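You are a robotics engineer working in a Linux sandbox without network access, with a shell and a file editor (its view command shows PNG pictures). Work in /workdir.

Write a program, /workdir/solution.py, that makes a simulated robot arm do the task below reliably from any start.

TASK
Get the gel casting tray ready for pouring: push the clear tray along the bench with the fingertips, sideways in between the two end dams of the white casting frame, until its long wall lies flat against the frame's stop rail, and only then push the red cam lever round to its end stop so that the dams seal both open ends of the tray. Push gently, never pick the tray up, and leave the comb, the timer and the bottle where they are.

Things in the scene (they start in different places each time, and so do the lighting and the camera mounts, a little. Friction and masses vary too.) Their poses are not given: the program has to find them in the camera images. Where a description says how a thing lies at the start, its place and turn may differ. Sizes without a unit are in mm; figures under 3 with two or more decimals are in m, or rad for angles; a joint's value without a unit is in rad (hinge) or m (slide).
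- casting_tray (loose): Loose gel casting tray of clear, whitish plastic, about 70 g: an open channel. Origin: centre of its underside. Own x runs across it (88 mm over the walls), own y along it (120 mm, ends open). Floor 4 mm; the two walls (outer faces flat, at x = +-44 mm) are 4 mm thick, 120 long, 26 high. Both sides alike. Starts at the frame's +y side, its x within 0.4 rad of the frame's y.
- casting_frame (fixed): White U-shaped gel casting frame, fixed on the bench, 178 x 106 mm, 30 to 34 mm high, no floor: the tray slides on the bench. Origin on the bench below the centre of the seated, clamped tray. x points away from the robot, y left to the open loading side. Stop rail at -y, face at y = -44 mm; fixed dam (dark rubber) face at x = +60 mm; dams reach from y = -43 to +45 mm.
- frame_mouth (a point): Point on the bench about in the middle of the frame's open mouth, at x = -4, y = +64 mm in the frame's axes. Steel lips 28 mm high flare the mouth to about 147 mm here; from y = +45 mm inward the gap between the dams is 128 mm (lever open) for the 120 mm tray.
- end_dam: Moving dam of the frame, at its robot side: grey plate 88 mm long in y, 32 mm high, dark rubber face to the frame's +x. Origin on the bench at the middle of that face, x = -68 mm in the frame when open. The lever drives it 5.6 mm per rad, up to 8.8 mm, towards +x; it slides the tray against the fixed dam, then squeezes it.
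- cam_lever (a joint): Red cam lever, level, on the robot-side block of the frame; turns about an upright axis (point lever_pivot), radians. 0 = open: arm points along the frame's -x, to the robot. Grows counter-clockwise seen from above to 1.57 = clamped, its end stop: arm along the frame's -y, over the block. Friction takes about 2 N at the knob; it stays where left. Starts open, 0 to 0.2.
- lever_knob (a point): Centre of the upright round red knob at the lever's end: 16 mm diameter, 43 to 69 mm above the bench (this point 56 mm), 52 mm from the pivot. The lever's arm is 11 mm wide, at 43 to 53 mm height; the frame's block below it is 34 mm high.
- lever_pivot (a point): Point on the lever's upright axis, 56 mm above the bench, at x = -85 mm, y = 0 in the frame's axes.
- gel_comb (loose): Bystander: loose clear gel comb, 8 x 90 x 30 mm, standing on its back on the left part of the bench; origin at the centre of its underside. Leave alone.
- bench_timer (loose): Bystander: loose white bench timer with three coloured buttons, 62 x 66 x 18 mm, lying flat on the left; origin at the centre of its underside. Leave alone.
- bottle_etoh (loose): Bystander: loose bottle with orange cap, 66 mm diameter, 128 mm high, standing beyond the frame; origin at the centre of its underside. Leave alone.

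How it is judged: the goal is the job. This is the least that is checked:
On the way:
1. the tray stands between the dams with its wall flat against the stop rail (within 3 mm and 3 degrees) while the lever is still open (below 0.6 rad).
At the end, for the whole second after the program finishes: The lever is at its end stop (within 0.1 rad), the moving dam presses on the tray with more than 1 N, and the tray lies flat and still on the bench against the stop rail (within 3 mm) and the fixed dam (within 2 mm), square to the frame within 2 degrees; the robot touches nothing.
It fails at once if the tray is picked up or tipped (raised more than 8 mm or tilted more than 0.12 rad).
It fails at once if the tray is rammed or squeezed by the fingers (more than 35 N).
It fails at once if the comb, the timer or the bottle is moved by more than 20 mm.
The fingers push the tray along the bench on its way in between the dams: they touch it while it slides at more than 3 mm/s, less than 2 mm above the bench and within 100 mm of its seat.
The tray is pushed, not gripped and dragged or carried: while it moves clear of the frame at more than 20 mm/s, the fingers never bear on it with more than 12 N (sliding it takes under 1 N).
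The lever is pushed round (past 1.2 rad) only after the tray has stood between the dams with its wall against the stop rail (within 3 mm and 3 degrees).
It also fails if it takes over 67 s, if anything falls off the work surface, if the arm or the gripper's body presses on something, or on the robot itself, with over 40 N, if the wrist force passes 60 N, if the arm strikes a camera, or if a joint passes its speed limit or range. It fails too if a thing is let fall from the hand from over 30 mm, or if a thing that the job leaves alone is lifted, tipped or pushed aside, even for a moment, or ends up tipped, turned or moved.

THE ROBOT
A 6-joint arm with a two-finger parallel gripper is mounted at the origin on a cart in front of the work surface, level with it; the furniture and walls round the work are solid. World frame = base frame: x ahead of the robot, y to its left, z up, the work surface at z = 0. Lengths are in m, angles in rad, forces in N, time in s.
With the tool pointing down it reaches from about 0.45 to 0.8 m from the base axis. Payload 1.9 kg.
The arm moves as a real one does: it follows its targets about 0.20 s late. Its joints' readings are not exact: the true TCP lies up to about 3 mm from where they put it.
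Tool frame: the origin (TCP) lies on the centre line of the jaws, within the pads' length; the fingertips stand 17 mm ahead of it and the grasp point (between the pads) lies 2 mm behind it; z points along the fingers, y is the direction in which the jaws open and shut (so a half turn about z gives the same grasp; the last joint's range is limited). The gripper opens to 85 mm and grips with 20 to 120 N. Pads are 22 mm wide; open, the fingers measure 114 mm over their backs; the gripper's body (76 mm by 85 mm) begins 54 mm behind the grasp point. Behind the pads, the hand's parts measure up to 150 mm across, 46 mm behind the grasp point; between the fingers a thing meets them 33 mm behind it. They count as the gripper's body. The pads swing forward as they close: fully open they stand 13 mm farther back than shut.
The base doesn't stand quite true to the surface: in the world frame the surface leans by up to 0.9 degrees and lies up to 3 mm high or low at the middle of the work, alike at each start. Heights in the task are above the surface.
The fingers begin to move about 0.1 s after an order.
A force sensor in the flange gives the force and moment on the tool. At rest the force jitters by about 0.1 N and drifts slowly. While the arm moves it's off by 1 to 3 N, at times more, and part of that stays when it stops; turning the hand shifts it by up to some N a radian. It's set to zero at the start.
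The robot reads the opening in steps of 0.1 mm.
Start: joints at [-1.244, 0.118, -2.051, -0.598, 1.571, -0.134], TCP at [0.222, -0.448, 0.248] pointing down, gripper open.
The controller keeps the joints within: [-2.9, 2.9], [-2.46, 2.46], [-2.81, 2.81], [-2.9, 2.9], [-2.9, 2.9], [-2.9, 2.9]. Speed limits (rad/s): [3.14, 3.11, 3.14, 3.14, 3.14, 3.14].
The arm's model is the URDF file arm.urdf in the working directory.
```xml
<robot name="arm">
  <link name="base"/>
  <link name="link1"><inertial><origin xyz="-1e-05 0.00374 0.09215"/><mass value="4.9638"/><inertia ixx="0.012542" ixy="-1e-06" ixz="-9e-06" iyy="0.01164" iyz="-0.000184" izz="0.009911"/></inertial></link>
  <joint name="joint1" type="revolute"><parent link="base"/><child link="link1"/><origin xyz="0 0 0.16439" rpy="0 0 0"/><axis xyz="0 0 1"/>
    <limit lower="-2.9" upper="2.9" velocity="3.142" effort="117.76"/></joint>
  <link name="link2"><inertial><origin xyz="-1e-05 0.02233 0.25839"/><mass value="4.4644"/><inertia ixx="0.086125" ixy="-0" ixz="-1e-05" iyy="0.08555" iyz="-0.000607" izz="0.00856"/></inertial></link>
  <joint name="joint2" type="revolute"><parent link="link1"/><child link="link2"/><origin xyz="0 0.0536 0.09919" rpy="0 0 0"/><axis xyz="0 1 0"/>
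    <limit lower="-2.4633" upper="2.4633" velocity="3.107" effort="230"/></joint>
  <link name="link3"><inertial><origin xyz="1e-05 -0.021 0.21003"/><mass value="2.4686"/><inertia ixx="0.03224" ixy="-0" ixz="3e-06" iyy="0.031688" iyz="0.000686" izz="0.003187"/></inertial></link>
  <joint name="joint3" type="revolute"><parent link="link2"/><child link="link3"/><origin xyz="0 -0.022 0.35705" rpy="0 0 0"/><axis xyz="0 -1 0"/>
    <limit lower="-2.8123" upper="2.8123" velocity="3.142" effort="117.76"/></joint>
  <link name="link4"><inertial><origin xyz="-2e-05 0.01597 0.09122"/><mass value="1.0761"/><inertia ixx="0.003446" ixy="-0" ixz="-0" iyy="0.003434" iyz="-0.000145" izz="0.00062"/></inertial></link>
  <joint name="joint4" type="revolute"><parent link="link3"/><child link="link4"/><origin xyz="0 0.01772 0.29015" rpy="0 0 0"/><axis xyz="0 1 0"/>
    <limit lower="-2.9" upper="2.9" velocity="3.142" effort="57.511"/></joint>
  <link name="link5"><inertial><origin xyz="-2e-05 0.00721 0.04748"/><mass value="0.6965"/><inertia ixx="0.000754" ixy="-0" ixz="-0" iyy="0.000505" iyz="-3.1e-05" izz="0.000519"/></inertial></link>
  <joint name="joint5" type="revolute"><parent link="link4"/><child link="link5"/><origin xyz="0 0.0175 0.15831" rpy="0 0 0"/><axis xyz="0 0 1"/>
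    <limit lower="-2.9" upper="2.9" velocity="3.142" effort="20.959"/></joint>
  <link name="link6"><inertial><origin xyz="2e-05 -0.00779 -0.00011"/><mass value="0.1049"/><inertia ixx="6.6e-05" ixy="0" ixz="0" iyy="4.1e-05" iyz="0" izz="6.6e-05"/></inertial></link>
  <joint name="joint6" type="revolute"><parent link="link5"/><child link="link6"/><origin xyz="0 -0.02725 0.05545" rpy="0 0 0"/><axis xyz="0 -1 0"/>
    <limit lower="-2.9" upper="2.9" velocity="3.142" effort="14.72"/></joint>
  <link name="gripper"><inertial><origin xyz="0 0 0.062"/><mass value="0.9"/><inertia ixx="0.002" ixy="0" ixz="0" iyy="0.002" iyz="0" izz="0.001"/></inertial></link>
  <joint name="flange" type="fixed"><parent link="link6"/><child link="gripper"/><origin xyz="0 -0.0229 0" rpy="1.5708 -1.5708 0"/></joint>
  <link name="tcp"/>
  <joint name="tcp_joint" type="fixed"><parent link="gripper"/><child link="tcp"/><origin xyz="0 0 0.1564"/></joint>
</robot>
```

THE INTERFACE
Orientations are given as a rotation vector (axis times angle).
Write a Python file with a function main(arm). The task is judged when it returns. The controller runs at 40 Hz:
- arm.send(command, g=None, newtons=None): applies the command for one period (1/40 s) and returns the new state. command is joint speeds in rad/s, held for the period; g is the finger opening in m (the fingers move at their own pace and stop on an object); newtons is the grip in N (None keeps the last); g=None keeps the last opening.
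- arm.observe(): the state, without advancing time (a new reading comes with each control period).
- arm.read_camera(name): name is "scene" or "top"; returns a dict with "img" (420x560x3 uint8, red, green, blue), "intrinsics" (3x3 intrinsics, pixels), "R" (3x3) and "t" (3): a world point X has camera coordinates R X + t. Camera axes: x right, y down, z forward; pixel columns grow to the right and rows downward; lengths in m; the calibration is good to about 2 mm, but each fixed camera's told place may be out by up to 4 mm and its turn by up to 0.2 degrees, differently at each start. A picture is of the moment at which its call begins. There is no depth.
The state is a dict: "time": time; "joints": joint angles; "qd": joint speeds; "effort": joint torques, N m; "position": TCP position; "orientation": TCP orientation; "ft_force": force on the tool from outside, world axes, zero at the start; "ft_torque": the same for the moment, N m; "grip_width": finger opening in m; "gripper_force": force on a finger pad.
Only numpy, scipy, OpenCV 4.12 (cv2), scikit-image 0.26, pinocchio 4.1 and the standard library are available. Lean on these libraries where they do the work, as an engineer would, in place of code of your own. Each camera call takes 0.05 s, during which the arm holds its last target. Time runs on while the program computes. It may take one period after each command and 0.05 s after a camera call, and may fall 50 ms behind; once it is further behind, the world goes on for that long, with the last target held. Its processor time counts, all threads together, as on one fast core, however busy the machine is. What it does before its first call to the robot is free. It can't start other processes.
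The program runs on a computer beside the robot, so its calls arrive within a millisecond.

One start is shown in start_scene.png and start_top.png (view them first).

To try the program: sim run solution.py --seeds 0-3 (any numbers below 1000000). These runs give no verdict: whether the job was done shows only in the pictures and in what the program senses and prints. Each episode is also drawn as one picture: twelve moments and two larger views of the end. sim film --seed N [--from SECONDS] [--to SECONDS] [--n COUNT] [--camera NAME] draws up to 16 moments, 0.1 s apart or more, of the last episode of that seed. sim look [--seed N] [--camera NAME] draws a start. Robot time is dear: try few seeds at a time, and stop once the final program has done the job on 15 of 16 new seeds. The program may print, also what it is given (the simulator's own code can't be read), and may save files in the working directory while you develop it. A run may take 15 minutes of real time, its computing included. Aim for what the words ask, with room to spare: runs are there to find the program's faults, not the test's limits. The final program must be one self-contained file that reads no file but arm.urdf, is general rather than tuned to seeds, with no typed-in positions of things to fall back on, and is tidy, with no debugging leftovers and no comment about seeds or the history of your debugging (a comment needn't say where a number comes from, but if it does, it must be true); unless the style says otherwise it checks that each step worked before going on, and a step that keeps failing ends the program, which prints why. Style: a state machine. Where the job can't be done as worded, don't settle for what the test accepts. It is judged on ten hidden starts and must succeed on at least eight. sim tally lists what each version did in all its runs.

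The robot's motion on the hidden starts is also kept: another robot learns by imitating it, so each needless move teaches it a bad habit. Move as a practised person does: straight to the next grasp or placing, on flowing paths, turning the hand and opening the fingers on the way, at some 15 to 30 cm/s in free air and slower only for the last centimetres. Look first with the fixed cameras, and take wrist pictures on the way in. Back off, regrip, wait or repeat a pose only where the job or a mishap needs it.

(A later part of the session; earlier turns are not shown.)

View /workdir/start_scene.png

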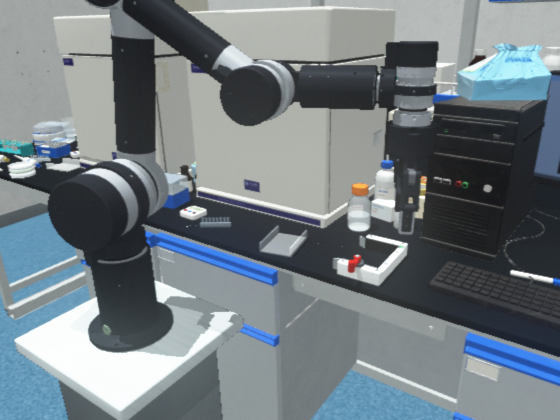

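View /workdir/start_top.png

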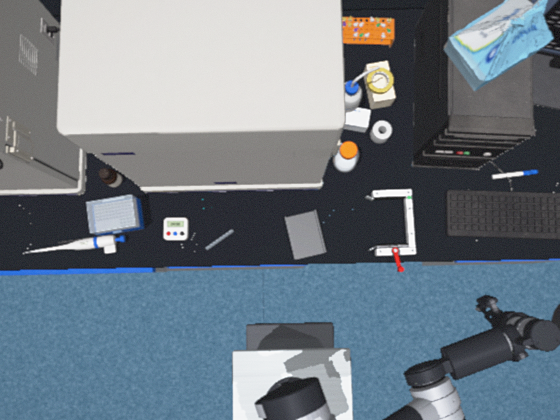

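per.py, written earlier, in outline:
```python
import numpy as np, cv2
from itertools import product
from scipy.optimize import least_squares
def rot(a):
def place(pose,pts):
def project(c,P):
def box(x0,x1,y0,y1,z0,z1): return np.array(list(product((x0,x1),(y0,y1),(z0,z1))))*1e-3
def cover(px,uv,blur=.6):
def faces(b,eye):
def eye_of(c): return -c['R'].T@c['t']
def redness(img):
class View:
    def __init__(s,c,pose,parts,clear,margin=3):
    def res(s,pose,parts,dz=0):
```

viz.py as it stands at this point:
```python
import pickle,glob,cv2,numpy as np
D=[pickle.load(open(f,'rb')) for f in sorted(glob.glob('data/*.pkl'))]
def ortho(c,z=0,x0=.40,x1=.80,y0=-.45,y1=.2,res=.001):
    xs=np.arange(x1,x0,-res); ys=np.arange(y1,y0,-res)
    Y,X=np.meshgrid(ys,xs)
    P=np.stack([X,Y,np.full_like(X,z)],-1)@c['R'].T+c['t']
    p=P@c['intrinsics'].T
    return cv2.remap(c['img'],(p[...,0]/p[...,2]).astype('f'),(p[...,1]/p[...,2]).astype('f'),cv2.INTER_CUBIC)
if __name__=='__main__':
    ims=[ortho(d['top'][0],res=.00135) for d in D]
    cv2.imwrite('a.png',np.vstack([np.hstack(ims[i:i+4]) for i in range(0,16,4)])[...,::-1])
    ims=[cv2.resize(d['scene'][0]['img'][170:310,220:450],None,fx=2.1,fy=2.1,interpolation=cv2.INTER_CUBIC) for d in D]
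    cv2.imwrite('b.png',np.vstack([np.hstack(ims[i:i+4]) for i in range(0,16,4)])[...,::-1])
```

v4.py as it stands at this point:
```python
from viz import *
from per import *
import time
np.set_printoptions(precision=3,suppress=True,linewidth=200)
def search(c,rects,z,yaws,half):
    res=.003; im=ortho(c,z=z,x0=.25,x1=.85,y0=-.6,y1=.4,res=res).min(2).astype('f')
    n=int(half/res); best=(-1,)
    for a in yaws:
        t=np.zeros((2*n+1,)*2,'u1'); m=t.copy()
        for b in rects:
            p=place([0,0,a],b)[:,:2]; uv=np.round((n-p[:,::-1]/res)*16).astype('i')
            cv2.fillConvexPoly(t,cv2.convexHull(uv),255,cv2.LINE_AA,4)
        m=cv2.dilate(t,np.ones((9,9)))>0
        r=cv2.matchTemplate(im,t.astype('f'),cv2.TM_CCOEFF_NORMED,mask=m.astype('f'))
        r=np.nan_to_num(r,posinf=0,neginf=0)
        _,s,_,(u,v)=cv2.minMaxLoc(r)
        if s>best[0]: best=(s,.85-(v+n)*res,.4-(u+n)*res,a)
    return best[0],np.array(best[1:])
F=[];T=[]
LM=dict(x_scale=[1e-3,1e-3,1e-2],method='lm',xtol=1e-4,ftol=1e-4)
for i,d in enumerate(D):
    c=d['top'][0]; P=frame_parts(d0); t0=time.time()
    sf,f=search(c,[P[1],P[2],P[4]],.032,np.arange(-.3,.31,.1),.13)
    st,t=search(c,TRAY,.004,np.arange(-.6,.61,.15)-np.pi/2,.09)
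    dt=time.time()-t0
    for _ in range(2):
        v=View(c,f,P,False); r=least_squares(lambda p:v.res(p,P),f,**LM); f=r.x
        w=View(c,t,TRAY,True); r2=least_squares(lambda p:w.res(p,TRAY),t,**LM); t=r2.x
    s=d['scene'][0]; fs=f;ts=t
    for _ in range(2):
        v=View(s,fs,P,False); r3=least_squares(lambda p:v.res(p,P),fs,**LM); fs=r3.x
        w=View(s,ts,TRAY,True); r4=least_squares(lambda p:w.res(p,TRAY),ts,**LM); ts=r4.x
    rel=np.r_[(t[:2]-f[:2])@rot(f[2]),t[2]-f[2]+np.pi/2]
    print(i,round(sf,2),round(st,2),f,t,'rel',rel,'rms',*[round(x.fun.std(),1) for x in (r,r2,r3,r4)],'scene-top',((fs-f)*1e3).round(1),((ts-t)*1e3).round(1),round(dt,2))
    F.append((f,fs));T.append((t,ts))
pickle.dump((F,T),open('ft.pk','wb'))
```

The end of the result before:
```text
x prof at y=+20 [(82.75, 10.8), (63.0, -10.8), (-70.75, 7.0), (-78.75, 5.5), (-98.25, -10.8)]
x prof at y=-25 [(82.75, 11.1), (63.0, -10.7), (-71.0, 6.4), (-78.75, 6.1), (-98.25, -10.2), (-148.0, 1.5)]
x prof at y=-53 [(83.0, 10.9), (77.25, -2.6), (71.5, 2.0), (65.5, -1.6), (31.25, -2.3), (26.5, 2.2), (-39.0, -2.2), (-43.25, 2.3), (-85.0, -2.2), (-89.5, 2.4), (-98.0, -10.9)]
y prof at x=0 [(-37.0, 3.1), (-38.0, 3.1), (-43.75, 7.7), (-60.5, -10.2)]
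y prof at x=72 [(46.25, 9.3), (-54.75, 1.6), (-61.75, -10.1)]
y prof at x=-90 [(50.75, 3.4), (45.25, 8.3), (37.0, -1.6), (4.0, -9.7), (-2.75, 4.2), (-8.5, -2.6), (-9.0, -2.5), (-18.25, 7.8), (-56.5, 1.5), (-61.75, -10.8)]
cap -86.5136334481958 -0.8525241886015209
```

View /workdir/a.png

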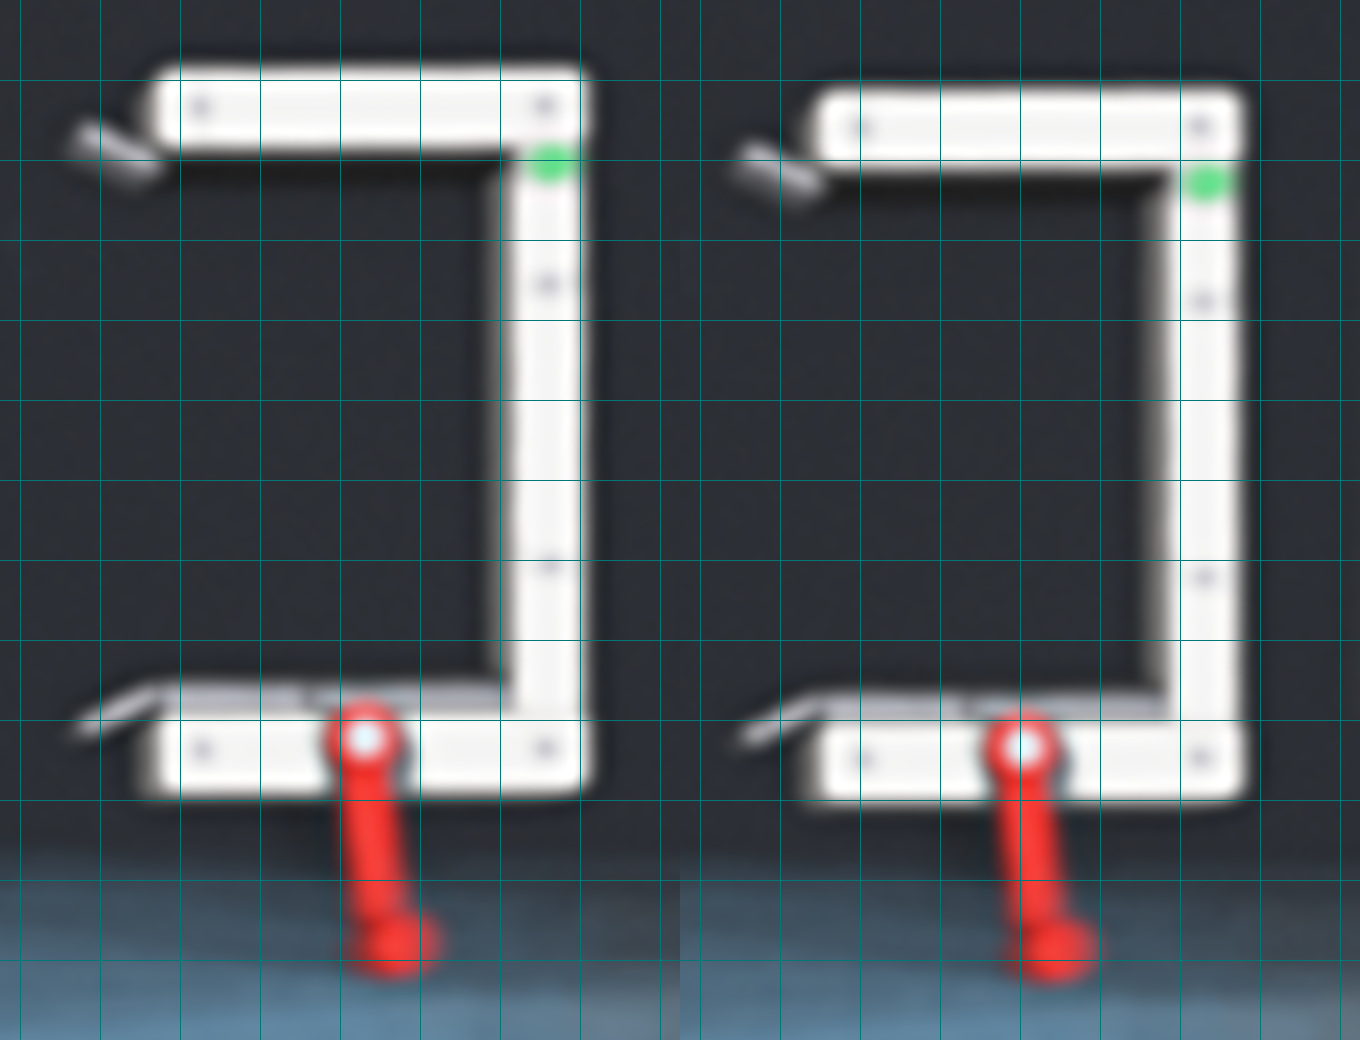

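```bash
cd /workdir; mkdir -p looks; for s in $(seq 100 159); do p=$(sim look --seed $s --camera top | sed 's/picture: //'); mv $p looks/$s.png; done; ls looks | wc -l
cat > v8.py <<'E'
exec(open('v4.py').read().split('F=[]')[0])
d0=np.array([83,-60,-95,-77,34,30,34,65.])
LM=dict(x_scale=[1e-3,1e-3,1e-2],method='lm',xtol=1e-4,ftol=1e-4)
from scipy.spatial.transform import Rotation as Ro
c=dict(D[0]['top'][0]); c['R']=Ro.from_matrix([d['top'][0]['R'] for d in D]).mean().as_matrix(); c['t']=-c['R']@np.mean([eye_of(d['top'][0]) for d in D],0)
R=[]
for fn in sorted(glob.glob('looks/*')):
    c['img']=cv2.imread(fn)[...,::-1].copy(); P=frame_parts(d0)
    sf,f=search(c,[P[1],P[2],P[4]],.032,np.arange(-.3,.31,.1),.13)
    st,t=search(c,TRAY,.004,np.arange(-.6,.61,.15)-np.pi/2,.09)
    v=View(c,f,P,False); f=least_squares(lambda p:v.res(p,P),f,**LM).x
    w=View(c,t,TRAY,True); t=least_squares(lambda p:w.res(p,TRAY),t,**LM).x
    rel=np.r_[(t[:2]-f[:2])@rot(f[2]),t[2]-f[2]+np.pi/2]; R.append(rel)
    print(fn,round(sf,2),round(st,2),f,t+[0,0,np.pi/2],rel)
np.save('rel.npy',R)
E
python3 -c "import cv2;print(cv2.imread('/workdir/looks/100.png').shape)"; python3 v8.py
```

```text
60
(420, 560, 3)
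looks/100.png 0.88 0.95 [ 0.502 -0.241 -0.064] [ 0.475 -0.055 -0.033] [-0.039  0.184  0.031]
looks/101.png 0.85 0.95 [ 0.496 -0.257  0.038] [0.467 0.026 0.169] [-0.018  0.284  0.131]
looks/102.png 0.9 0.95 [ 0.531 -0.353  0.021] [ 0.495 -0.085  0.245] [-0.03   0.268  0.224]
looks/103.png 0.91 0.94 [ 0.508 -0.282  0.117] [ 0.443 -0.085  0.085] [-0.041  0.203 -0.032]
looks/104.png 0.88 0.98 [ 0.546 -0.281 -0.037] [ 0.489 -0.103 -0.127] [-0.063  0.176 -0.09 ]
looks/105.png 0.9 0.93 [ 0.535 -0.298  0.068] [ 0.51  -0.12   0.076] [-0.013  0.179  0.009]
looks/106.png 0.89 0.95 [ 0.505 -0.288  0.012] [ 0.466 -0.041  0.057] [-0.036  0.248  0.045]
looks/107.png 0.92 0.95 [ 0.495 -0.34   0.109] [ 0.485 -0.149  0.103] [ 0.011  0.191 -0.006]
looks/108.png 0.91 0.94 [ 0.498 -0.31  -0.018] [ 0.461 -0.151 -0.077] [-0.04   0.158 -0.059]
looks/109.png 0.91 0.98 [ 0.477 -0.312 -0.013] [ 0.436 -0.043  0.144] [-0.044  0.268  0.157]
looks/110.png 0.89 0.94 [ 0.494 -0.261  0.015] [ 0.441 -0.045 -0.04 ] [-0.05   0.216 -0.055]
looks/111.png 0.89 0.97 [ 0.482 -0.307  0.09 ] [ 0.447 -0.161 -0.017] [-0.022  0.149 -0.107]
looks/112.png 0.87 0.96 [ 0.491 -0.325 -0.052] [ 0.458 -0.08  -0.01 ] [-0.045  0.242  0.042]
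looks/113.png 0.88 0.94 [ 0.501 -0.311  0.029] [ 0.472 -0.072 -0.342] [-0.023  0.24  -0.37 ]
looks/114.png 0.9 0.97 [ 0.502 -0.296  0.07 ] [ 0.486 -0.121 -0.3  ] [-0.004  0.176 -0.37 ]
looks/115.png 0.93 0.97 [ 0.513 -0.276  0.108] [ 0.452 -0.078 -0.132] [-0.039  0.204 -0.241]
looks/116.png 0.91 0.98 [ 0.498 -0.238  0.109] [ 0.463 -0.06   0.137] [-0.015  0.181  0.029]
looks/117.png 0.9 0.95 [ 0.487 -0.302 -0.019] [ 0.474 -0.146 -0.107] [-0.016  0.155 -0.089]
looks/118.png 0.87 0.94 [ 0.51  -0.297 -0.041] [ 0.477 -0.066  0.048] [-0.043  0.229  0.089]
looks/119.png 0.91 0.95 [ 0.516 -0.268 -0.013] [ 0.451 -0.069 -0.116] [-0.067  0.199 -0.104]
looks/120.png 0.9 0.96 [ 0.511 -0.271  0.076] [0.467 0.014 0.115] [-0.022  0.288  0.039]
looks/121.png 0.88 0.92 [ 0.492 -0.268  0.063] [ 0.459 -0.027 -0.24 ] [-0.018  0.242 -0.304]
looks/122.png 0.9 0.97 [ 0.538 -0.332 -0.004] [ 0.485 -0.075 -0.272] [-0.054  0.257 -0.268]
looks/123.png 0.87 0.97 [ 0.504 -0.29  -0.052] [ 0.485 -0.086 -0.305] [-0.03   0.203 -0.253]
looks/124.png 0.92 0.96 [ 0.513 -0.299  0.104] [ 0.465 -0.071  0.179] [-0.024  0.232  0.075]
looks/125.png 0.89 0.95 [ 0.531 -0.311 -0.055] [ 0.48  -0.086 -0.091] [-0.063  0.221 -0.036]
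looks/126.png 0.88 0.97 [ 0.564 -0.237  0.156] [ 0.485 -0.085  0.327] [-0.054  0.162  0.171]
looks/127.png 0.9 0.95 [ 0.509 -0.306  0.124] [ 0.496 -0.098 -0.081] [ 0.013  0.208 -0.205]
looks/128.png 0.88 0.98 [ 0.545 -0.25   0.04 ] [ 0.477 -0.07   0.287] [-0.06   0.182  0.248]
looks/129.png 0.91 0.96 [ 0.472 -0.33  -0.084] [ 0.452 -0.047  0.111] [-0.044  0.28   0.195]
looks/130.png 0.87 0.95 [ 0.512 -0.295  0.038] [ 0.468 -0.001  0.017] [-0.033  0.295 -0.022]
looks/131.png 0.88 0.95 [ 0.545 -0.277 -0.061] [ 0.473 -0.006  0.13 ] [-0.088  0.266  0.191]
looks/132.png 0.88 0.94 [ 0.494 -0.275  0.089] [ 0.486 -0.042  0.044] [ 0.012  0.233 -0.046]
looks/133.png 0.9 0.94 [ 0.482 -0.325  0.073] [ 0.463 -0.113  0.201] [-0.003  0.212  0.127]
looks/134.png 0.92 0.96 [ 0.504 -0.325  0.102] [ 0.449 -0.012  0.192] [-0.023  0.318  0.089]
looks/135.png 0.89 0.92 [ 0.523 -0.28   0.124] [ 0.469 -0.096  0.075] [-0.031  0.189 -0.049]
looks/136.png 0.89 0.95 [ 0.49  -0.293 -0.019] [ 0.463 -0.025 -0.179] [-0.032  0.267 -0.159]
looks/137.png 0.93 0.98 [ 0.526 -0.289  0.082] [ 0.482 -0.016  0.161] [-0.022  0.275  0.08 ]
looks/138.png 0.91 0.95 [ 0.493 -0.252  0.127] [ 0.44  -0.053 -0.01 ] [-0.027  0.205 -0.137]
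looks/139.png 0.92 0.93 [ 0.486 -0.258 -0.084] [ 0.438 -0.055  0.059] [-0.066  0.199  0.142]
looks/140.png 0.88 0.98 [ 0.521 -0.291 -0.038] [ 0.481 -0.067 -0.13 ] [-0.048  0.223 -0.092]
looks/141.png 0.88 0.95 [ 0.507 -0.213 -0.035] [ 0.447 -0.019 -0.255] [-0.067  0.192 -0.22 ]
looks/142.png 0.9 0.97 [ 0.485 -0.301  0.128] [ 0.451 -0.058 -0.015] [-0.003  0.245 -0.142]
looks/143.png 0.91 0.95 [ 0.502 -0.248  0.08 ] [ 0.488 -0.041  0.013] [ 0.002  0.207 -0.067]
looks/144.png 0.88 0.96 [ 0.495 -0.329 -0.04 ] [ 0.476 -0.052  0.328] [-0.03   0.275  0.368]
looks/145.png 0.87 0.97 [ 0.52  -0.252 -0.053] [ 0.506 -0.004  0.285] [-0.028  0.247  0.338]
looks/146.png 0.87 0.94 [ 0.499 -0.281  0.025] [ 0.469 -0.132 -0.005] [-0.026  0.149 -0.029]
looks/147.png 0.89 0.96 [ 0.495 -0.292  0.07 ] [ 0.465 -0.032  0.27 ] [-0.011  0.261  0.2  ]
looks/148.png 0.91 0.96 [ 0.511 -0.279  0.071] [ 0.5   -0.109 -0.189] [ 0.001  0.17  -0.26 ]
looks/149.png 0.89 0.97 [ 0.489 -0.267  0.061] [ 0.473 -0.108  0.164] [-0.006  0.16   0.103]
looks/150.png 0.9 0.97 [ 0.494 -0.274  0.003] [ 0.461 -0.068 -0.323] [-0.033  0.206 -0.325]
looks/151.png 0.89 0.95 [ 0.53  -0.301  0.079] [ 0.47  -0.062  0.016] [-0.041  0.243 -0.063]
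looks/152.png 0.9 0.98 [ 0.496 -0.287  0.023] [ 0.48  -0.062 -0.297] [-0.01   0.225 -0.32 ]
looks/153.png 0.9 0.96 [ 0.518 -0.268  0.106] [ 0.465 -0.037  0.023] [-0.028  0.236 -0.083]
looks/154.png 0.85 0.93 [ 0.471 -0.293 -0.046] [ 0.477 -0.138  0.083] [-0.002  0.155  0.129]
looks/155.png 0.9 0.97 [ 0.483 -0.306  0.036] [ 0.472 -0.046  0.033] [-0.001  0.26  -0.003]
looks/156.png 0.86 0.95 [ 0.512 -0.325 -0.057] [ 0.455 -0.093 -0.029] [-0.07   0.228  0.027]
looks/157.png 0.91 0.94 [ 0.501 -0.31   0.079] [ 0.498 -0.1    0.237] [0.014 0.21  0.157]
looks/158.png 0.87 0.94 [ 0.476 -0.225  0.036] [ 0.459 -0.033  0.043] [-0.01   0.193  0.007]
looks/159.png 0.9 0.96 [ 0.48  -0.322  0.013] [ 0.476 -0.117  0.309] [-0.002  0.205  0.297]
```

```bash
cd /workdir; cat > lib.py <<'E'
import numpy as np, pinocchio as pin, cv2, pickle
from per import *
from viz import ortho
d0=np.array([83,-60,-95,-77,34,30,34,65.])
LM=dict(x_scale=[1e-3,1e-3,1e-2],method='lm',xtol=1e-4,ftol=1e-4)
exec('def search'+open('v4.py').read().split('F=[]')[0].split('def search')[1])
def locate(c):
    P=frame_parts(d0)
    sf,f=search(c,[P[1],P[2],P[4]],.032,np.arange(-.3,.31,.1),.13)
    st,t=search(c,TRAY,.004,np.arange(-.6,.61,.15)-np.pi/2,.09)
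    for _ in range(2):
        v=View(c,f,P,False); f=least_squares(lambda p:v.res(p,P),f,**LM).x
        w=View(c,t,TRAY,True); t=least_squares(lambda p:w.res(p,TRAY),t,**LM).x
    return f,t
class H:
    def __init__(s,arm):
        s.m=pin.buildModelFromUrdf('arm.urdf'); s.d=s.m.createData(); s.f=s.m.getFrameId('tcp')
        s.arm=arm; s.s=arm.observe(); s.q=np.array(s.s['joints']); s.log=[]; s.pics=[]
        pin.framesForwardKinematics(s.m,s.d,s.q); M=s.d.oMf[s.f]
        s.p=np.r_[M.translation,np.arctan2(M.rotation[1,0],M.rotation[0,0])]; s.tag=''
    def step(s,p,g=None):
        c,n=np.cos(p[3]),np.sin(p[3]); R=np.array([[c,n,0],[n,-c,0],[0,0,-1]]); q=s.q.copy()
        for _ in range(3):
            J=pin.computeFrameJacobian(s.m,s.d,q,s.f,pin.LOCAL_WORLD_ALIGNED); M=pin.updateFramePlacement(s.m,s.d,s.f)
            q+=np.linalg.solve(J,np.r_[p[:3]-M.translation,pin.log3(R@M.rotation.T)])
        s.s=s.arm.send((q-s.q)*40,g); s.q=q; s.p=np.array(p,float); s.log.append((s.tag,s.p,s.s,q)); return s.s
    def move(s,p,v=.2,g=None):
        a=s.p; p=np.array(p,float); T=max(.4,1.6*np.linalg.norm(p[:3]-a[:3])/v,abs(p[3]-a[3])/.8); n=int(T*40)
        for u in np.arange(1,n+1)/n: s.step(a+(p-a)*u*u*(3-2*u),g)
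    def wait(s,T,g=None):
        for _ in range(int(T*40)): s.step(s.p,g)
    def guard(s,d,v,F,L):
        f0=np.mean([x[2]['ft_force'] for x in s.log[-5:]],0); d=np.array(d,float)
        for _ in range(int(L/v*40)):
            s.step(s.p+np.r_[d,0]*v/40)
            if -(s.s['ft_force']-f0)@d>F: return True
    def snap(s): s.pics.append((s.tag,s.s,s.arm.read_camera('scene'),s.arm.read_camera('top')))
    def save(s,n,**k): pickle.dump(dict(log=s.log,pics=s.pics,**k),open(n,'wb'))
E
cat > e1.py <<'E'
import sys; sys.path.insert(0,'/workdir')
from lib import *
def main(arm):
    h=H(arm); h.snap(); f,t=locate(h.pics[0][3]); print(f,t)
    W=lambda pose,x,y,z,a=0: np.r_[place(pose,[x,y,0])[:2],z,pose[2]+a]
    h.tag='go'; h.move([.42,-.25,.15,-1.3],g=0.0); 
    # bench height, shut fingers
    for p in (W(f,-4e-3,.1,.04,-np.pi/2),W(t,-.085,0,.04)):
        h.tag='go'; h.move(p+[0,0,.04,0]); h.move(p-[0,0,.012,0]); h.wait(.5); h.snap(); h.tag='touch'
        h.guard([0,0,-1],.006,3,.025); print('touch',h.s['position'],h.p,h.s['ft_force'],h.s['grip_width']); h.wait(.3); print(h.s['position'],h.s['ft_force']); h.tag='up'; h.move(p+[0,0,.04,0])
    h.tag='go'; h.move(W(t,-.07,0,.025),g=.07); h.wait(.4); h.snap()
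    h.tag='push'; h.move(W(f,-.004,.115+.055,.025,-np.pi/2),.06); h.wait(.4); h.snap()
    h.move(W(f,-.004,.065,.025,-np.pi/2),.06); h.wait(.4); h.snap()
    h.tag='seat'; d=np.r_[rot(f[2])@[0,-1],0]; print(h.guard(d,.008,3,.03)); print('seat',(h.s['position'][:2]-f[:2])@rot(f[2]),h.s['ft_force']); h.wait(.6); h.snap()
    print('seat',(h.s['position'][:2]-f[:2])@rot(f[2]),h.s['ft_force'])
    h.tag='slide'; h.move(h.p+np.r_[rot(f[2])@[.012,0],0,0],.008); h.wait(.3); print(h.s['ft_force'])
    h.tag='off'; h.move(h.p-np.r_[d,0]*.01); h.wait(.3); h.snap(); h.move(h.p+[0,0,.08,0]); h.wait(.3);h.snap()
    h.save('e1.pk',f=f,t=t)
E
sim run e1.py --seeds 6; ls pics
```

```text
seed 6: ran (27.82 s, 0.24 s of it while the program computed)
  peaks (forces smoothed over 0.04 s; joint_speed as a share of its limit): {'wrist_N': 33.43, 'joint_speed': 0.2}
  printed:
    [ 0.50196896 -0.31842572  0.02039693] [ 0.49873874 -0.1084138  -1.58726987]
    touch [ 0.49634846 -0.21874843  0.01661662] [ 0.49593024 -0.2185281   0.01495    -1.5503994 ] [-1.07504677  0.60652859  4.62778701] 0.0
    [ 0.49654752 -0.2187946   0.01647112] [-17.78459842   8.53764824  23.12906352]
    touch [ 0.50059281 -0.02350349  0.01835774] [ 0.50013892 -0.02342533  0.01675    -1.58726987] [-0.64573469 -0.96517486  4.53140814] 0.0
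    [ 0.50087758 -0.02351286  0.01821998] [-15.02282439  -0.1585196   20.20870832]
    True
    seat [-0.00368071  0.05931472] [8.25571859e-04 3.82224179e+00 2.81068767e+00]
    seat [-0.00339387  0.05907586] [-2.38469136  8.10936881  6.14137236]
    [-14.77553464  18.67448732  10.4636097 ]
seed 6 drawn, picture: /workdir/pics/film_17_6.png
1 run
film_17_6.png
look_2.png
```

View /workdir/pics/film_17_6.png

```bash
cd /workdir; python3 -c "import matplotlib" ; cat > pl.py <<'E'
import numpy as np,cv2
def plot(series,name,W=1800,Hh=260):
    ims=[]
    for title,t,Y in series:
        Y=np.array(Y).reshape(len(t),-1); im=np.full((Hh,W,3),255,'u1'); lo,hi=Y.min(),Y.max()+1e-9
        X=lambda t_:(60+(np.array(t_)-t[0])/(t[-1]-t[0])*(W-70))
        for v in np.linspace(lo,hi,6):
            y=int(Hh-15-(v-lo)/(hi-lo)*(Hh-35)); cv2.line(im,(60,y),(W,y),(225,)*3); cv2.putText(im,f'{v:.1f}',(0,y),0,.45,(0,0,0))
        for s in np.arange(np.ceil(t[0]),t[-1]): cv2.line(im,(int(X(s)),0),(int(X(s)),Hh),(225,)*3); cv2.putText(im,f'{s:.0f}',(int(X(s)),Hh-2),0,.4,(0,0,0))
        for k in range(Y.shape[1]):
            cv2.polylines(im,[np.c_[X(t),Hh-15-(Y[:,k]-lo)/(hi-lo)*(Hh-35)].astype('i')],False,[(0,0,255),(0,160,0),(255,0,0),(0,0,0)][k%4],1,cv2.LINE_AA)
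        cv2.putText(im,title,(70,14),0,.5,(0,0,0)); ims.append(im)
    cv2.imwrite(name,np.vstack(ims))
E
cat > a1.py <<'E'
import pickle; from pl import *
E=pickle.load(open('e1.pk','rb')); L=E['log']
t=np.array([l[2]['time'] for l in L]); P=np.array([l[1][:3] for l in L]); X=np.array([l[2]['position'] for l in L]); F=np.array([l[2]['ft_force'] for l in L])
plot([('err',t,(P-X)*1e3),('F',t,F),('Fclip',t,F.clip(-4,4)),('z',t,X[:,2].clip(0,.05)*1e3),('g',t,[l[2]['grip_width']*1e3 for l in L])],'a.png')
np.set_printoptions(precision=2,suppress=True,linewidth=200)
for tag in ('touch','seat'):
    i=[k for k,l in enumerate(L) if l[0]==tag]; 
    if tag=='touch': i=i[-22:]
    else: i=i[-40:]
    for k in i: print(tag,round(t[k],3),P[k]*1e3,X[k]*1e3,F[k])
for dl in range(0,14):
    k=np.arange(20,150); print(dl,np.abs(P[k-dl]-X[k]).mean()*1e3)
ims=[cv2.resize(p[2]['img'][150:300,230:430],None,fx=3,fy=3,interpolation=cv2.INTER_CUBIC) for p in E['pics'][1:]]; ims.append(ims[-1]*0)
cv2.imwrite('b.png',np.vstack([np.hstack(ims[i:i+3]) for i in (0,3,6)])[...,::-1])
E
python3 a1.py
```

View /workdir/a.png

View /workdir/b.png

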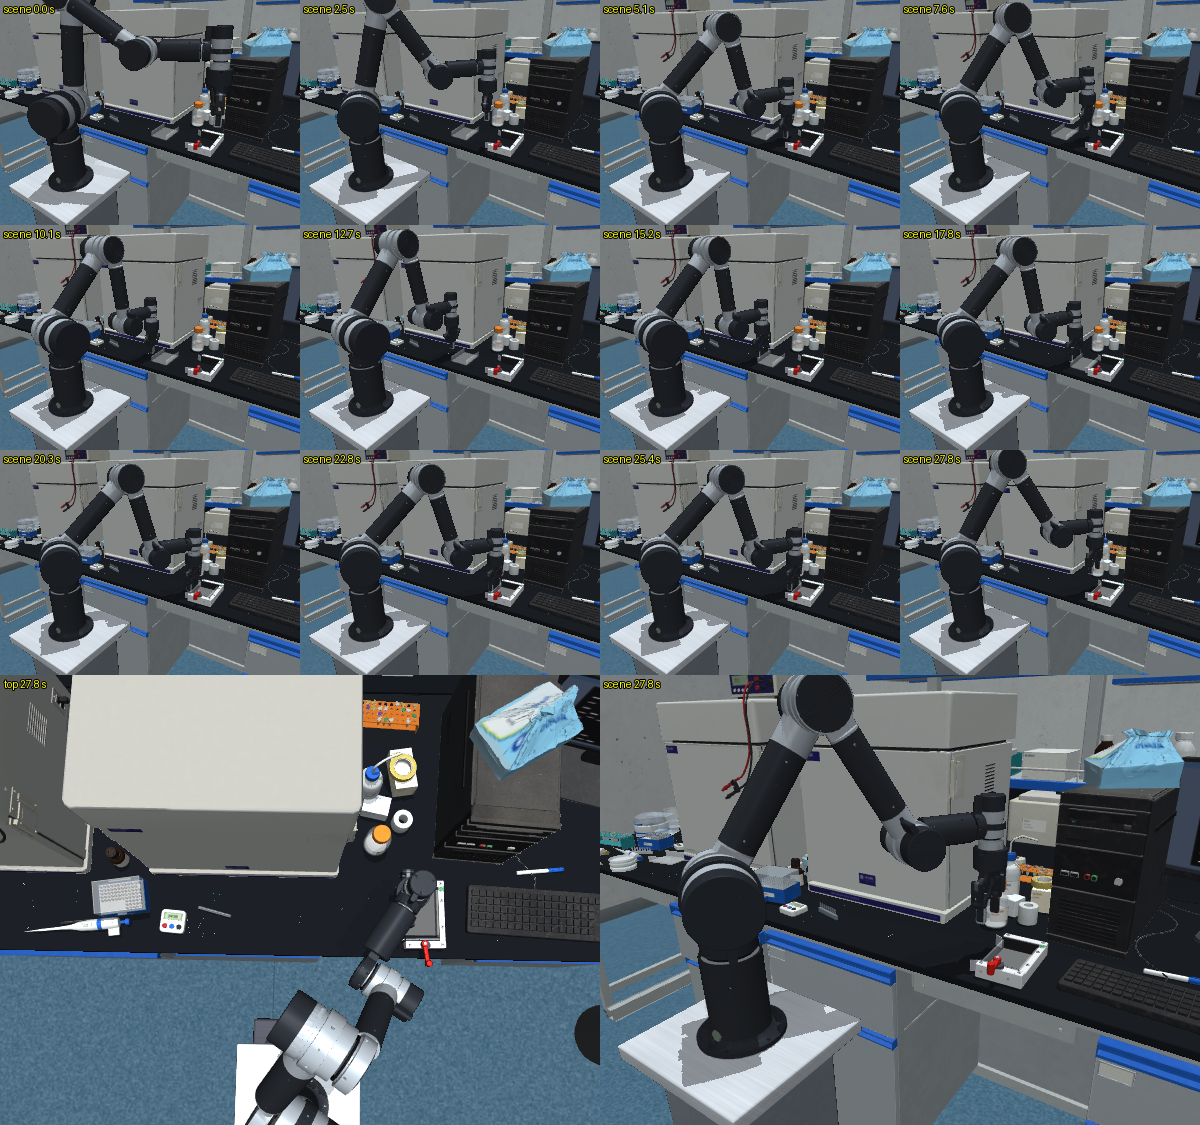

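```text
touch 11.717 [500.14 -23.43  18.1 ] [500.53 -23.49  19.63] [ 1.37 -0.99  0.81]
touch 11.742 [500.14 -23.43  17.95] [500.54 -23.49  19.49] [ 1.21 -1.04  0.77]
touch 11.767 [500.14 -23.43  17.8 ] [500.54 -23.5   19.34] [ 1.56 -0.94  0.73]
touch 11.792 [500.14 -23.43  17.65] [500.53 -23.48  19.19] [ 1.17 -1.19  0.78]
touch 11.817 [500.14 -23.43  17.5 ] [500.55 -23.5   19.06] [ 1.21 -1.23  0.53]
touch 11.842 [500.14 -23.43  17.35] [500.54 -23.49  18.88] [ 1.42 -1.15  0.59]
touch 11.867 [500.14 -23.43  17.2 ] [500.55 -23.5   18.75] [ 1.32 -1.11  0.42]
touch 11.892 [500.14 -23.43  17.05] [500.55 -23.48  18.6 ] [ 0.95 -1.07  0.54]
touch 11.917 [500.14 -23.43  16.9 ] [500.55 -23.5   18.45] [ 1.25 -1.12  0.77]
touch 11.942 [500.14 -23.43  16.75] [500.59 -23.5   18.36] [-0.65 -0.97  4.53]
touch 11.967 [500.14 -23.43  16.75] [500.64 -23.5   18.29] [-4.88 -0.29  8.95]
touch 11.992 [500.14 -23.43  16.75] [500.7  -23.51  18.28] [-8.45  0.19 12.82]
touch 12.017 [500.14 -23.43  16.75] [500.71 -23.51  18.25] [-11.62   1.01  16.37]
touch 12.042 [500.14 -23.43  16.75] [500.75 -23.51  18.24] [-14.12   1.45  19.06]
touch 12.067 [500.14 -23.43  16.75] [500.76 -23.52  18.22] [-16.45   1.72  21.07]
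touch 12.092 [500.14 -23.43  16.75] [500.76 -23.51  18.21] [-18.01   1.85  22.66]
touch 12.117 [500.14 -23.43  16.75] [500.8  -23.51  18.22] [-19.33   2.02  23.86]
touch 12.142 [500.14 -23.43  16.75] [500.79 -23.51  18.19] [-20.33   2.05  24.7 ]
touch 12.167 [500.14 -23.43  16.75] [500.79 -23.5   18.19] [-20.99   2.45  25.49]
touch 12.192 [500.14 -23.43  16.75] [500.8 -23.5  18.2] [-21.78   2.08  26.09]
touch 12.217 [500.14 -23.43  16.75] [500.84 -23.51  18.21] [-20.01   0.53  25.15]
touch 12.242 [500.14 -23.43  16.75] [500.88 -23.51  18.22] [-15.02  -0.16  20.21]
seat 20.942 [ 496.73 -257.72   25.  ] [ 497.02 -256.46   25.46] [ 1.1  -0.21  0.06]
seat 20.967 [ 496.73 -257.92   25.  ] [ 497.03 -256.66   25.47] [0.64 0.07 0.21]
seat 20.992 [ 496.74 -258.12   25.  ] [ 497.02 -256.85   25.44] [ 0.81 -0.2   0.14]
seat 21.017 [ 496.74 -258.32   25.  ] [ 497.03 -257.05   25.45] [ 0.76 -0.43  0.09]
seat 21.042 [ 496.75 -258.52   25.  ] [ 497.04 -257.24   25.46] [ 0.81 -0.72 -0.08]
seat 21.067 [ 496.75 -258.72   25.  ] [ 497.05 -257.45   25.46] [ 1.11 -0.5  -0.14]
seat 21.092 [ 496.75 -258.92   25.  ] [ 497.06 -257.65   25.47] [ 1.14 -0.5   0.2 ]
seat 21.117 [ 496.76 -259.12   25.  ] [ 497.06 -257.85   25.45] [ 1.13 -0.86  0.04]
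seat 21.142 [ 496.76 -259.32   25.  ] [ 497.05 -258.05   25.46] [ 1.04 -0.47 -0.11]
seat 21.167 [ 496.77 -259.52   25.  ] [ 497.06 -258.25   25.47] [ 1.07 -0.61 -0.15]
seat 21.192 [ 496.77 -259.72   25.  ] [ 497.07 -258.45   25.47] [ 1.08 -0.57 -0.26]
seat 21.217 [ 496.77 -259.92   25.  ] [ 497.08 -258.64   25.46] [ 1.12 -0.38 -0.46]
seat 21.242 [ 496.78 -260.12   25.  ] [ 497.08 -258.84   25.47] [ 1.17 -0.28 -0.13]
seat 21.267 [ 496.78 -260.32   25.  ] [ 497.09 -259.05   25.47] [ 0.94 -0.04 -0.08]
seat 21.292 [ 496.79 -260.52   25.  ] [ 497.09 -259.14   25.42] [0.32 2.56 1.15]
seat 21.317 [ 496.79 -260.72   25.  ] [ 497.08 -259.2    25.38] [0.   3.82 2.81]
seat 21.342 [ 496.79 -260.72   25.  ] [ 497.11 -259.24   25.39] [-0.76  4.67  3.64]
seat 21.367 [ 496.79 -260.72   25.  ] [ 497.12 -259.29   25.37] [-1.04  5.51  3.88]
seat 21.392 [ 496.79 -260.72   25.  ] [ 497.15 -259.33   25.36] [-1.06  6.49  4.53]
seat 21.417 [ 496.79 -260.72   25.  ] [ 497.17 -259.35   25.34] [-1.53  6.99  4.95]
seat 21.442 [ 496.79 -260.72   25.  ] [ 497.21 -259.37   25.34] [-1.68  6.94  5.28]
seat 21.467 [ 496.79 -260.72   25.  ] [ 497.27 -259.38   25.35] [-1.92  7.02  5.33]
seat 21.492 [ 496.79 -260.72   25.  ] [ 497.28 -259.4    25.34] [-2.11  7.38  5.34]
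seat 21.517 [ 496.79 -260.72   25.  ] [ 497.31 -259.4    25.35] [-2.16  7.63  5.42]
seat 21.542 [ 496.79 -260.72   25.  ] [ 497.32 -259.42   25.34] [-2.33  7.74  5.7 ]
seat 21.567 [ 496.79 -260.72   25.  ] [ 497.33 -259.42   25.34] [-2.39  7.77  5.83]
seat 21.592 [ 496.79 -260.72   25.  ] [ 497.35 -259.42   25.33] [-2.31  7.93  5.74]
seat 21.617 [ 496.79 -260.72   25.  ] [ 497.37 -259.43   25.35] [-2.26  8.05  5.85]
seat 21.642 [ 496.79 -260.72   25.  ] [ 497.36 -259.43   25.32] [-2.33  7.97  5.97]
seat 21.667 [ 496.79 -260.72   25.  ] [ 497.36 -259.41   25.31] [-2.43  8.06  5.87]
seat 21.692 [ 496.79 -260.72   25.  ] [ 497.38 -259.43   25.35] [-2.41  8.05  5.98]
seat 21.717 [ 496.79 -260.72   25.  ] [ 497.39 -259.46   25.36] [-2.2   7.95  5.93]
seat 21.742 [ 496.79 -260.72   25.  ] [ 497.39 -259.44   25.35] [-2.5   8.05  6.08]
seat 21.767 [ 496.79 -260.72   25.  ] [ 497.38 -259.43   25.33] [-2.57  8.18  6.09]
seat 21.792 [ 496.79 -260.72   25.  ] [ 497.38 -259.44   25.33] [-2.24  8.03  6.1 ]
seat 21.817 [ 496.79 -260.72   25.  ] [ 497.38 -259.43   25.32] [-2.49  8.06  5.99]
seat 21.842 [ 496.79 -260.72   25.  ] [ 497.39 -259.44   25.33] [-2.56  8.04  6.17]
seat 21.867 [ 496.79 -260.72   25.  ] [ 497.39 -259.42   25.32] [-2.38  8.01  6.16]
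seat 21.892 [ 496.79 -260.72   25.  ] [ 497.38 -259.45   25.33] [-2.48  8.04  6.12]
seat 21.917 [ 496.79 -260.72   25.  ] [ 497.37 -259.43   25.31] [-2.38  8.11  6.14]
0 13.842026661088685
1 12.136702694742493
2 10.4181094828927
3 8.68675855221315
4 6.94317969818746
5 5.1879209851090335
6 3.4215487460810574
7 1.7048495474188103
8 1.2419723485475158
9 2.374711308011188
10 3.838401538982085
11 5.598375057339484
12 7.3814824278776845
13 9.160284439773896
Traceback (most recent call last):
  File "<string>", line 1, in <module>
    import matplotlib
ModuleNotFoundError: No module named 'matplotlib'
```

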